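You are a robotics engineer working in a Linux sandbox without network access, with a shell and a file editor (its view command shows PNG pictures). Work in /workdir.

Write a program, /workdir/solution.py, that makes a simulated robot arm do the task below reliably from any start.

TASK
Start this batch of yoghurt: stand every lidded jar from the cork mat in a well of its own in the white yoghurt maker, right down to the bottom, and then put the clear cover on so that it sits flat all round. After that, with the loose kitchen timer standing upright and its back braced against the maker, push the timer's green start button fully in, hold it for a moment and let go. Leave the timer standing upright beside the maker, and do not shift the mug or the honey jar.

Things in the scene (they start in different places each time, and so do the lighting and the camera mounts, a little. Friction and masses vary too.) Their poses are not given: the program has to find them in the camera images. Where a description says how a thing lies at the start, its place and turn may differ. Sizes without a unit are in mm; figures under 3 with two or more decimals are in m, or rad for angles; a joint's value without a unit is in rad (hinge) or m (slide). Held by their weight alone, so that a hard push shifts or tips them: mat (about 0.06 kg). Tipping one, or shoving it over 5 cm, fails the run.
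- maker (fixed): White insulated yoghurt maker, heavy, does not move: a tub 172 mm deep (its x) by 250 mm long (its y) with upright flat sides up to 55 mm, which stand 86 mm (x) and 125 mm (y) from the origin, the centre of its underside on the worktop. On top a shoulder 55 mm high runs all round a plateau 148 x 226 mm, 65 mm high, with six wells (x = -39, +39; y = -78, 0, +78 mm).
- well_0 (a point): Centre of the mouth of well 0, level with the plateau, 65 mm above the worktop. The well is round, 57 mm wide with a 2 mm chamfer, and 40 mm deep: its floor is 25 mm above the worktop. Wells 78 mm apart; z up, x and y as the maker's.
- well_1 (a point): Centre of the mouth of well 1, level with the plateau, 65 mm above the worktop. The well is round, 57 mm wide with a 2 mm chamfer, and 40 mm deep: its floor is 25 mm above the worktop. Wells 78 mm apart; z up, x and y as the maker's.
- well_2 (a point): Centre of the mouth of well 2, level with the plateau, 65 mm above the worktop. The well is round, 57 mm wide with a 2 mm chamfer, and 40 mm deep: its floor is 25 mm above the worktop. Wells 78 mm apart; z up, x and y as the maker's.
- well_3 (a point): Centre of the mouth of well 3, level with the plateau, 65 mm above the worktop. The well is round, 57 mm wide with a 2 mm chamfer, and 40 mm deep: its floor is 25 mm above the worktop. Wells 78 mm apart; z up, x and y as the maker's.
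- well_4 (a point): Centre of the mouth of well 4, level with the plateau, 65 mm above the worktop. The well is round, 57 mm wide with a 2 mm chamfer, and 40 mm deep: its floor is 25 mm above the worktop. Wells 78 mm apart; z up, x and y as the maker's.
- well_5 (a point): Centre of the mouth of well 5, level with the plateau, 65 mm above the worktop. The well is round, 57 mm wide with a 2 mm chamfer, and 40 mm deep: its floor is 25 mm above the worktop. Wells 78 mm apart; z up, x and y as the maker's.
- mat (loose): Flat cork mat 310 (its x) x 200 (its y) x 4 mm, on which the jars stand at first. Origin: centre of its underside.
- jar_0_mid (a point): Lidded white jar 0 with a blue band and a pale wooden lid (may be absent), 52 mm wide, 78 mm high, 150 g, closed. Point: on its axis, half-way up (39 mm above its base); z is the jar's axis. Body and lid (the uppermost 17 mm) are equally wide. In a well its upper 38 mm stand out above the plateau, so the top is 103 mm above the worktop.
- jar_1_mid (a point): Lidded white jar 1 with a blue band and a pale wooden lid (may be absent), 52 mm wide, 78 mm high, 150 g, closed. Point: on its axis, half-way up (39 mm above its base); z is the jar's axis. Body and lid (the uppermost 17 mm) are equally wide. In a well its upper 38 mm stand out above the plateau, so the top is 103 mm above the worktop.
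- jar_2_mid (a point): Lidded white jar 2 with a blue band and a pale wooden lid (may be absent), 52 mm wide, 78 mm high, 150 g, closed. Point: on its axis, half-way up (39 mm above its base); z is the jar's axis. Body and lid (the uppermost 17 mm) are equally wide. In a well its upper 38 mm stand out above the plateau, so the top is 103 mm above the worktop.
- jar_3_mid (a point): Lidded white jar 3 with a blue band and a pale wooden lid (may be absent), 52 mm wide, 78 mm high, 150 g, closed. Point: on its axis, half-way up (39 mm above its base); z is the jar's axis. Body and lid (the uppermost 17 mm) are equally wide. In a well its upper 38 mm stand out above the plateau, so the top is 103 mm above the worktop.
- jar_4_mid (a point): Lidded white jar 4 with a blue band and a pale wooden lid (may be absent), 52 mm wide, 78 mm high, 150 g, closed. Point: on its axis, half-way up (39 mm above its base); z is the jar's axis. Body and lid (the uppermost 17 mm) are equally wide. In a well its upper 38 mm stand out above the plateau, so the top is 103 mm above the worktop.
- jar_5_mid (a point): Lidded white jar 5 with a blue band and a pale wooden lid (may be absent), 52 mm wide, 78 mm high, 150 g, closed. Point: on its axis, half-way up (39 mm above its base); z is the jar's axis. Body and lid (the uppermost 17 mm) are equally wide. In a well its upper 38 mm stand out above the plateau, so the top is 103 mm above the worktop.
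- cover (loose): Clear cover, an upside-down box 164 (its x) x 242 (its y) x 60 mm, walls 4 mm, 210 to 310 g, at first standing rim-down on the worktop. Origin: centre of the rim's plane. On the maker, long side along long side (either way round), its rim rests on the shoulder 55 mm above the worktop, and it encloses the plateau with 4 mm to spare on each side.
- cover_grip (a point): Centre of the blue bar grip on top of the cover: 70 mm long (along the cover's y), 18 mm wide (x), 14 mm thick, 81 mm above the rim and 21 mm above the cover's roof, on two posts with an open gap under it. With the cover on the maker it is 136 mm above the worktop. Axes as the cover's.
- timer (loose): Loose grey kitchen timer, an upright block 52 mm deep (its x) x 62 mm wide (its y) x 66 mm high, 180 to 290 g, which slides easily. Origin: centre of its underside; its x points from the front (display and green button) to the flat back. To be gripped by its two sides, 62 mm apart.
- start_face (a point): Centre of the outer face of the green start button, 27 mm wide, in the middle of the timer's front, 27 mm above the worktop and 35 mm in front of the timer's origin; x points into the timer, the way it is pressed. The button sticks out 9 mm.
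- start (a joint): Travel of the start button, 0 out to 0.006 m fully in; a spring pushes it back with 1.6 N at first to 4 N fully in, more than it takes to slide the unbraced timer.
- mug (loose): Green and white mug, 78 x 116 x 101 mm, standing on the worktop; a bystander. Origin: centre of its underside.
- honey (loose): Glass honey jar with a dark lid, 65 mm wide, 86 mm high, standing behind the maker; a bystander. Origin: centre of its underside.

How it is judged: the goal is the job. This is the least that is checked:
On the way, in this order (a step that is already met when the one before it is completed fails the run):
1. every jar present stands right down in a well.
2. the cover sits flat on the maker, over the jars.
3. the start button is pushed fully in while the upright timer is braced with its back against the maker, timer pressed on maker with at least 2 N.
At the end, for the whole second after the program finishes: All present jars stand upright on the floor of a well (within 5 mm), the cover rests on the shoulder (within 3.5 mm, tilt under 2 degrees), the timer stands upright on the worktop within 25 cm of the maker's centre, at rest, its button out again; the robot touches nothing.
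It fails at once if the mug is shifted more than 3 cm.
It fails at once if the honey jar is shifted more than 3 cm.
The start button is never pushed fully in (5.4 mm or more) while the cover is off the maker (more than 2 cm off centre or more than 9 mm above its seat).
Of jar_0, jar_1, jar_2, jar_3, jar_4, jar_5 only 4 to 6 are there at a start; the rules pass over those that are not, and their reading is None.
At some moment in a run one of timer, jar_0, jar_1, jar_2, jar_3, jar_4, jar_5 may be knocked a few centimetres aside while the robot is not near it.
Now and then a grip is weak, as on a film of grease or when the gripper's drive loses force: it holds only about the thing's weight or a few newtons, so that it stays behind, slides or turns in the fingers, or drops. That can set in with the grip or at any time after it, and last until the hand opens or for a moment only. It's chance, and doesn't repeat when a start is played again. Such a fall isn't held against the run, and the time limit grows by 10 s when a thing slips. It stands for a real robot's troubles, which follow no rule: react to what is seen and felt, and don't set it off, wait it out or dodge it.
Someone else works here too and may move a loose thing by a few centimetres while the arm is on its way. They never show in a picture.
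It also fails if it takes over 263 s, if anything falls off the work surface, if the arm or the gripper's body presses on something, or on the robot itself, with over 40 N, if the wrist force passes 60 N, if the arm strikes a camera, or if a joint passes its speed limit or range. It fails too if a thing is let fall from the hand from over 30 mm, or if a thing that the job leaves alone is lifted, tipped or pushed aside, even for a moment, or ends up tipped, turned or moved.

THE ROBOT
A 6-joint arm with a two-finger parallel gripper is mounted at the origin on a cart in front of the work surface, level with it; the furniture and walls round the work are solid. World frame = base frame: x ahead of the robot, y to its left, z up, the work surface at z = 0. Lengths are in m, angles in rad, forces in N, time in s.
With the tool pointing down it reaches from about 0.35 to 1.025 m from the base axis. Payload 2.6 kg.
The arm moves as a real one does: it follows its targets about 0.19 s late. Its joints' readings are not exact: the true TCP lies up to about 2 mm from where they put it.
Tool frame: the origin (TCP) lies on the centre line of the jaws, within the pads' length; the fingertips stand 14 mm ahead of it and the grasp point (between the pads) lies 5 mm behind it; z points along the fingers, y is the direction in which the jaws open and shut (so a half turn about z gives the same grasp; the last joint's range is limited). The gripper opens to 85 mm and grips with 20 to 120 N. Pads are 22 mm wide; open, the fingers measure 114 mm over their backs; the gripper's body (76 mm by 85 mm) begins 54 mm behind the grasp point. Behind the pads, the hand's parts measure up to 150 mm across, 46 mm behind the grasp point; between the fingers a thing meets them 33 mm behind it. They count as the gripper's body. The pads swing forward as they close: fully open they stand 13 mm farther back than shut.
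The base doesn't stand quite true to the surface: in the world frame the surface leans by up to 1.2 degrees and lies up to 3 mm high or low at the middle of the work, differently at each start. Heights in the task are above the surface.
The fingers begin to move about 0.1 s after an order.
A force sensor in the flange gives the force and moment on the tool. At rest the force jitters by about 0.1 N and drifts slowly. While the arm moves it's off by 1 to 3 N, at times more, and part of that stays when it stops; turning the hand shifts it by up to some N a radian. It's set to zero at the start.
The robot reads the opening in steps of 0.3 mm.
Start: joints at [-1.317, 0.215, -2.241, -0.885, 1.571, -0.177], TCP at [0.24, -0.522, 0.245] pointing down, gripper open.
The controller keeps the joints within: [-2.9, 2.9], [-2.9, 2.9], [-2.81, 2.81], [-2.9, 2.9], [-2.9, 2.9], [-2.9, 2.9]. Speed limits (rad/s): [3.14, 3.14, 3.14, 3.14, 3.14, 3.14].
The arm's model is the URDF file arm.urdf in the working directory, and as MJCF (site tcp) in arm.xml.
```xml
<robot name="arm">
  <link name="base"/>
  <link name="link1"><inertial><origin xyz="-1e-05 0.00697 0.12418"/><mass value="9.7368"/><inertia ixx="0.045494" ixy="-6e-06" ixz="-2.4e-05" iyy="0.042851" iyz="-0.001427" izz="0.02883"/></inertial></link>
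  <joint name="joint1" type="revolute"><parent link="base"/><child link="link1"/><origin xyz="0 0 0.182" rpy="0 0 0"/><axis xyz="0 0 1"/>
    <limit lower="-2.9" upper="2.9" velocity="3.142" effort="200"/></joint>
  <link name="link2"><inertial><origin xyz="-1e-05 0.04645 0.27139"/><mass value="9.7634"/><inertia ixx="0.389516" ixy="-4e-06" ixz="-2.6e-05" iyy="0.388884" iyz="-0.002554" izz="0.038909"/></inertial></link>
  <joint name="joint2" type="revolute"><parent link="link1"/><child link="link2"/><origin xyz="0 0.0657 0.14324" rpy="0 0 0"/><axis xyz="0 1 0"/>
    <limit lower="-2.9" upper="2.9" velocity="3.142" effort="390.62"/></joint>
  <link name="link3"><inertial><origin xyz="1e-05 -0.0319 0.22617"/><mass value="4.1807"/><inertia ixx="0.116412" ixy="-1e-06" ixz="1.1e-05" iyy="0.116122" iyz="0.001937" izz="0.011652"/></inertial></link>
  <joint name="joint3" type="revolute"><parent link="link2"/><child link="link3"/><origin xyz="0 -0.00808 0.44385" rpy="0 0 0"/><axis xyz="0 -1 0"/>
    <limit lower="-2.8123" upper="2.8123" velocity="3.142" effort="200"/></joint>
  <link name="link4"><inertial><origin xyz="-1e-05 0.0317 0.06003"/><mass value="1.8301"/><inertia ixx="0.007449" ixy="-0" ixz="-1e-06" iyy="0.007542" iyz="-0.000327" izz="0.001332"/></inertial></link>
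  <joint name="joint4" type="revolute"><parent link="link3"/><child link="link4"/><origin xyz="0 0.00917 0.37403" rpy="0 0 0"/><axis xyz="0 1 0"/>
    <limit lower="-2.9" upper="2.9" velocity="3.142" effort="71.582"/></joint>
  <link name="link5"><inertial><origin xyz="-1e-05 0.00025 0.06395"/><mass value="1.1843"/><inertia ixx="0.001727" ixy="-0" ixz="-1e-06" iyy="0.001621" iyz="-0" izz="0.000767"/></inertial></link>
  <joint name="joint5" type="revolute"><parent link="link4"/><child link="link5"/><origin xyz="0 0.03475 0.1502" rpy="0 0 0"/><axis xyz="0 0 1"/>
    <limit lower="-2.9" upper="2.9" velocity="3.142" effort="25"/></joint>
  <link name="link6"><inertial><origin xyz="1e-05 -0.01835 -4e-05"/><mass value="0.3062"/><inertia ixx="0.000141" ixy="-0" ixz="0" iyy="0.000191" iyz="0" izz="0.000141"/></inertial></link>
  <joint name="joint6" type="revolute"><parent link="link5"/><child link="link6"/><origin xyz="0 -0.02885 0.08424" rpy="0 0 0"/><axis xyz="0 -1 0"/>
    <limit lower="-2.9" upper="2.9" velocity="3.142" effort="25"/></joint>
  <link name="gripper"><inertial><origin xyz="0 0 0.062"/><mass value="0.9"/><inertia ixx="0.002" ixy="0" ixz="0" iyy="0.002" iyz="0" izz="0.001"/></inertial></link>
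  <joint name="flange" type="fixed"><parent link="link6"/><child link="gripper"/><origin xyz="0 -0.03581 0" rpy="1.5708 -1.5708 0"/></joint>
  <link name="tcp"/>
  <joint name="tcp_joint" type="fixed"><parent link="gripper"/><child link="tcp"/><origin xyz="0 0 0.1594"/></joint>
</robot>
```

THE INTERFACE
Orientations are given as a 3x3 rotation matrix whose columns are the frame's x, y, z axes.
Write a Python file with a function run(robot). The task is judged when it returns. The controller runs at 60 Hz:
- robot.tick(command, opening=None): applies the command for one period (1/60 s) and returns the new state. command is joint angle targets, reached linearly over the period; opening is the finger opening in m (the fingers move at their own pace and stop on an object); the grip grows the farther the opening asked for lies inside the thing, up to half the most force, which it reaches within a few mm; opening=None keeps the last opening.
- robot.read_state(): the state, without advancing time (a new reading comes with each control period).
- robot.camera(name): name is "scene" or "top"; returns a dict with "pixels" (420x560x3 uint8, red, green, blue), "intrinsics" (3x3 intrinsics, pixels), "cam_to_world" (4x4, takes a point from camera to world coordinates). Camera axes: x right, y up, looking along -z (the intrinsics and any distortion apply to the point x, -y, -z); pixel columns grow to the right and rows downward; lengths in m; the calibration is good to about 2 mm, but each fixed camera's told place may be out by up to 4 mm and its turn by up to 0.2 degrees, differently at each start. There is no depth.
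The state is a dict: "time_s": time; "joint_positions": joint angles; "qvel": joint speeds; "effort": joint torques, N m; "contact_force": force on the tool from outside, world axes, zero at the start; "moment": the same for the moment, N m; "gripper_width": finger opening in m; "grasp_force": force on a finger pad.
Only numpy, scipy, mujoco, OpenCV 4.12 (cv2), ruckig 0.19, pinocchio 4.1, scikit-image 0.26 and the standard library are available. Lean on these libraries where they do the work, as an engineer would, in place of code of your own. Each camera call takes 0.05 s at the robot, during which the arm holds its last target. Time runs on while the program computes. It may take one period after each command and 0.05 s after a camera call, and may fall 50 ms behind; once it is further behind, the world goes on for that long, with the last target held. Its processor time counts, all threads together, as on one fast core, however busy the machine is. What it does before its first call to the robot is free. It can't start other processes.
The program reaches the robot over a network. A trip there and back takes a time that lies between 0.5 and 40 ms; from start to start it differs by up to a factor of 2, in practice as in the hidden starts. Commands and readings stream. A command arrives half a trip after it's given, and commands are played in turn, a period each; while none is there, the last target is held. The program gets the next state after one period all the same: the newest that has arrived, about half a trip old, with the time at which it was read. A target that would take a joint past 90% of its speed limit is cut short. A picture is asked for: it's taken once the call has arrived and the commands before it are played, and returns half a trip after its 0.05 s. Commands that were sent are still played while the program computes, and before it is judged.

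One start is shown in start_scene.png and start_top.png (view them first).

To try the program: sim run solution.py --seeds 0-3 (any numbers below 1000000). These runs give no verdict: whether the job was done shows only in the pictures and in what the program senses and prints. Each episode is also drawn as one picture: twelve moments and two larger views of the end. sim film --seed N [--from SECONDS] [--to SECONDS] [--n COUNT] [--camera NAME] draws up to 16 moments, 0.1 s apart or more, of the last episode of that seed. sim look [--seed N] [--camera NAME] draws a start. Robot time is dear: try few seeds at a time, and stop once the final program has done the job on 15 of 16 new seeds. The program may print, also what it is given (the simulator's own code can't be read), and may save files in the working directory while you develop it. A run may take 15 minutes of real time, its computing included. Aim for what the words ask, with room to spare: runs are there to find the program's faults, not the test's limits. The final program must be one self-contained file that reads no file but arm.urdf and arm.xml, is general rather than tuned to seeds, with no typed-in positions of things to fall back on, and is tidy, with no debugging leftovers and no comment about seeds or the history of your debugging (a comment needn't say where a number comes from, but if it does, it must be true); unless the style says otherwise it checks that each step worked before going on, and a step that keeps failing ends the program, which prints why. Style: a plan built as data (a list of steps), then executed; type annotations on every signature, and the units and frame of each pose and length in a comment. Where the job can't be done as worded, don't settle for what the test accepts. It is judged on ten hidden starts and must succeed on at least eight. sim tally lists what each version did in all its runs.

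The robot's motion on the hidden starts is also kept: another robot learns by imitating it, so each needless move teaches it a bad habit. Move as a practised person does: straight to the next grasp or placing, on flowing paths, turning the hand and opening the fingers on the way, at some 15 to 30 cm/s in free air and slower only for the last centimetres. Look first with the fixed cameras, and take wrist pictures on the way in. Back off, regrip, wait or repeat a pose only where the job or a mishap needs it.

View /workdir/start_scene.png

View /workdir/start_top.png

```bash
cd /workdir; ls -la; cat arm.xml; sim --help; sim run --help; sim look --help; sim film --help; nproc; python -V
```

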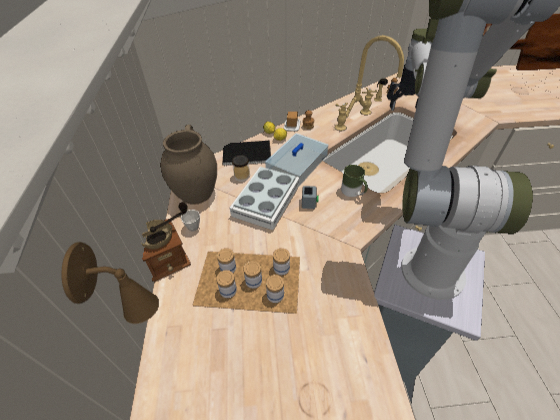

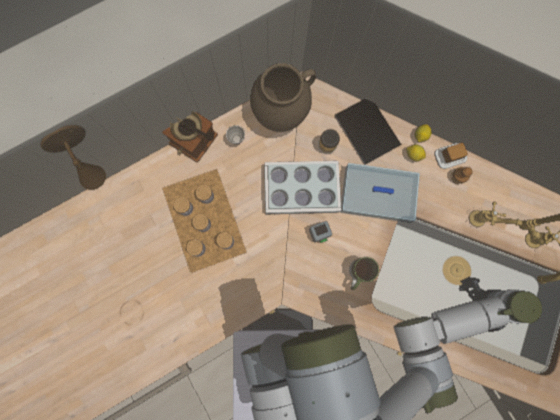

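```text
total 748
drwxr-xr-x  3 agent agent   4096 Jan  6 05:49 .
drwxr-xr-x 23 root  root    4096 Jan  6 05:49 ..
-rw-r--r--  1 agent agent   3045 Jan  1  1970 arm.urdf
-rw-r--r--  1 agent agent   2092 Jan  1  1970 arm.xml
drwxr-xr-x  2 agent agent   4096 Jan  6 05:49 pics
-rw-r--r--  1 agent agent 354869 Jan  1  1970 start_scene.png
-rw-r--r--  1 agent agent 386669 Jan  1  1970 start_top.png
<mujoco model="arm">
  <compiler angle="radian" eulerseq="XYZ"/>
  <worldbody>
    <body name="link1" pos="0 0 0.182" euler="0 0 0">
      <joint name="joint1" axis="0 0 1" range="-2.9 2.9" armature="3.66"/>
      <inertial pos="-1e-05 0.00697 0.12418" mass="9.7368" fullinertia="0.045494 0.042851 0.02883 -6e-06 -2.4e-05 -0.001427"/>
      <body name="link2" pos="0 0.0657 0.14324" euler="0 0 0">
        <joint name="joint2" axis="0 1 0" range="-2.9 2.9" armature="9.1"/>
        <inertial pos="-1e-05 0.04645 0.27139" mass="9.7634" fullinertia="0.389516 0.388884 0.038909 -4e-06 -2.6e-05 -0.002554"/>
        <body name="link3" pos="0 -0.00808 0.44385" euler="0 0 0">
          <joint name="joint3" axis="0 -1 0" range="-2.8123 2.8123" armature="3.07"/>
          <inertial pos="1e-05 -0.0319 0.22617" mass="4.1807" fullinertia="0.116412 0.116122 0.011652 -1e-06 1.1e-05 0.001937"/>
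          <body name="link4" pos="0 0.00917 0.37403" euler="0 0 0">
            <joint name="joint4" axis="0 1 0" range="-2.9 2.9" armature="0.421"/>
            <inertial pos="-1e-05 0.0317 0.06003" mass="1.8301" fullinertia="0.007449 0.007542 0.001332 -0 -1e-06 -0.000327"/>
            <body name="link5" pos="0 0.03475 0.1502" euler="0 0 0">
              <joint name="joint5" axis="0 0 1" range="-2.9 2.9" armature="0.151"/>
              <inertial pos="-1e-05 0.00025 0.06395" mass="1.1843" fullinertia="0.001727 0.001621 0.000767 -0 -1e-06 -0"/>
              <body name="link6" pos="0 -0.02885 0.08424" euler="0 0 0">
                <joint name="joint6" axis="0 -1 0" range="-2.9 2.9" armature="0.138"/>
                <inertial pos="1e-05 -0.01835 -4e-05" mass="0.3062" fullinertia="0.000141 0.000191 0.000141 -0 0 0"/>
                <body name="gripper" pos="0 -0.03581 0" euler="1.5708 -1.5708 0">
                  <inertial pos="0 0 0.062" mass="0.9" diaginertia="0.002 0.002 0.001"/>
                  <site name="tcp" pos="0 0 0.1594"/>
                </body>
              </body>
            </body>
          </body>
        </body>
      </body>
    </body>
  </worldbody>
</mujoco>usage: sim [-h] {run,look,film,tally} ...

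positional arguments:
  {run,look,film,tally}

options:
  -h, --help            show this help message and exit
usage: sim run [-h] [--seeds SEEDS] [--film] program

positional arguments:
  program

options:
  -h, --help     show this help message and exit
  --seeds SEEDS
  --film
usage: sim look [-h] [--seed SEED] [--camera CAMERA]

options:
  -h, --help       show this help message and exit
  --seed SEED
  --camera CAMERA
usage: sim film [-h] [--seed SEED] [--from START] [--to STOP] [--n N]
                [--camera CAMERA]

options:
  -h, --help       show this help message and exit
  --seed SEED
  --from START
  --to STOP
  --n N
  --camera CAMERA
4
Python 3.13.15
```

```bash
cd /workdir; for s in 0 1 2; do sim look --seed $s; done; sim look --seed 0 --camera top; ls pics; sim tally; python -c "
import cv2; print(cv2.imread('start_top.png').shape)"
```

```text
picture: /workdir/pics/look_1.png
picture: /workdir/pics/look_2.png
picture: /workdir/pics/look_3.png
picture: /workdir/pics/look_4.png
look_1.png
look_2.png
look_3.png
look_4.png
no runs yet
(420, 560, 3)
```

```bash
cd /workdir; mkdir -p dev data; python -c "
import cv2
for i in range(1,5): print(cv2.imread(f'pics/look_{i}.png').shape)"
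cat > dev/cap.py <<'E'
import numpy as np, pickle, time, os
def run(robot):
    s=robot.read_state(); print(s)
    d={'state':s}
    for n in ('scene','top'):
        d[n]=robot.camera(n)
        print({k:v for k,v in d[n].items() if k!='pixels'})
    d['top2']=robot.camera('top')
    k=len([f for f in os.listdir('data') if f.startswith('cap')])
    pickle.dump(d,open(f'data/cap_{k}_{os.getpid()}.pkl','wb'))
E
time sim run dev/cap.py --seeds 0-1; ls data
```

View /workdir/pics/look_1.png

```text
(420, 560, 3)
(420, 560, 3)
(420, 560, 3)
(420, 560, 3)
seed 0: ran (1.47 s)
  peaks (forces smoothed over 0.04 s; joint_speed as a share of its limit): {'wrist_N': 1.14, 'joint_speed': 0.0}
  printed:
    {'time_s': 0.0, 'joint_positions': array([-1.31731094,  0.22061753, -2.2463834 , -0.88088568,  1.57084167,
           -0.17752507]), 'qvel': array([-1.90779509e-04,  8.21735701e-03, -1.08037284e-02,  7.31472157e-03,
           -2.07272887e-03,  8.42993639e-05]), 'effort': array([-2.48594825e-01, -3.43055351e+01,  2.18049911e+01, -6.48554062e+00,
           -4.35912855e-03,  2.11493407e-03]), 'contact_force': array([0., 0., 0.]), 'moment': array([-2.80681087e-05, -3.94927256e-04,  2.38895604e-04]), 'grasp_force': 0.0, 'gripper_width': 0.085428}
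    {'intrinsics': array([[340.2393069 ,   0.        , 277.43896847],
           [  0.        , 340.2393069 , 210.11611193],
           [  0.        ,   0.        ,   1.        ]]), 'cam_to_world': array([[-0.90935742,  0.29577195, -0.29255434,  0.18765673],
           [-0.41548652, -0.68115664,  0.60282384,  0.70210527],
           [-0.02097695,  0.66973471,  0.7423041 ,  0.92737481],
           [ 0.        ,  0.        ,  0.        ,  1.        ]])}
    {'intrinsics': array([[439.32410206,   0.        , 272.5962345 ],
           [  0.        , 439.32410206, 205.80562824],
           [  0.        ,   0.        ,   1.        ]]), 'cam_to_world': array([[ 0.0040176 ,  0.98477643, -0.17377926,  0.30847015],
           [-0.99995372,  0.00243722, -0.00930663,  0.02653775],
           [-0.00874141,  0.17380861,  0.98474065,  1.47585964],
           [ 0.        ,  0.        ,  0.        ,  1.        ]])}
seed 1: ran (1.46 s)
  peaks (forces smoothed over 0.04 s; joint_speed as a share of its limit): {'wrist_N': 1.17, 'joint_speed': 0.01}
  printed:
    {'time_s': 0.0, 'joint_positions': array([-1.31751495,  0.22068755, -2.2463517 , -0.88091242,  1.5707945 ,
           -0.17749425]), 'qvel': array([-0.00180089,  0.00915301, -0.01114991,  0.00847634,  0.00185013,
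            0.00131269]), 'effort': array([ 4.28748918e-01, -3.46663462e+01,  2.16418877e+01, -6.47506101e+00,
            3.01015475e-02,  5.04455453e-03]), 'contact_force': array([0., 0., 0.]), 'moment': array([0.00457743, 0.00305144, 0.00172483]), 'grasp_force': 0.0, 'gripper_width': 0.085428}
    {'intrinsics': array([[340.2393069 ,   0.        , 277.43896847],
           [  0.        , 340.2393069 , 210.11611193],
           [  0.        ,   0.        ,   1.        ]]), 'cam_to_world': array([[-0.88555245,  0.35208188, -0.30304325,  0.21794358],
           [-0.46437952, -0.65382971,  0.59737624,  0.73119818],
           [ 0.01218667,  0.66973507,  0.74250011,  0.92619871],
           [ 0.        ,  0.        ,  0.        ,  1.        ]])}
    {'intrinsics': array([[439.32410206,   0.        , 272.5962345 ],
           [  0.        , 439.32410206, 205.80562824],
           [  0.        ,   0.        ,   1.        ]]), 'cam_to_world': array([[-0.0190894 ,  0.99065186, -0.13507217,  0.33458459],
           [-0.99980086, -0.0181282 ,  0.00834271,  0.03313241],
           [ 0.00581611,  0.13520453,  0.99080064,  1.47364693],
           [ 0.        ,  0.        ,  0.        ,  1.        ]])}
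2 run
cap_0_982.pkl
cap_1_980.pkl

real	0m2.994s
user	0m0.026s
sys	0m0.000s
```

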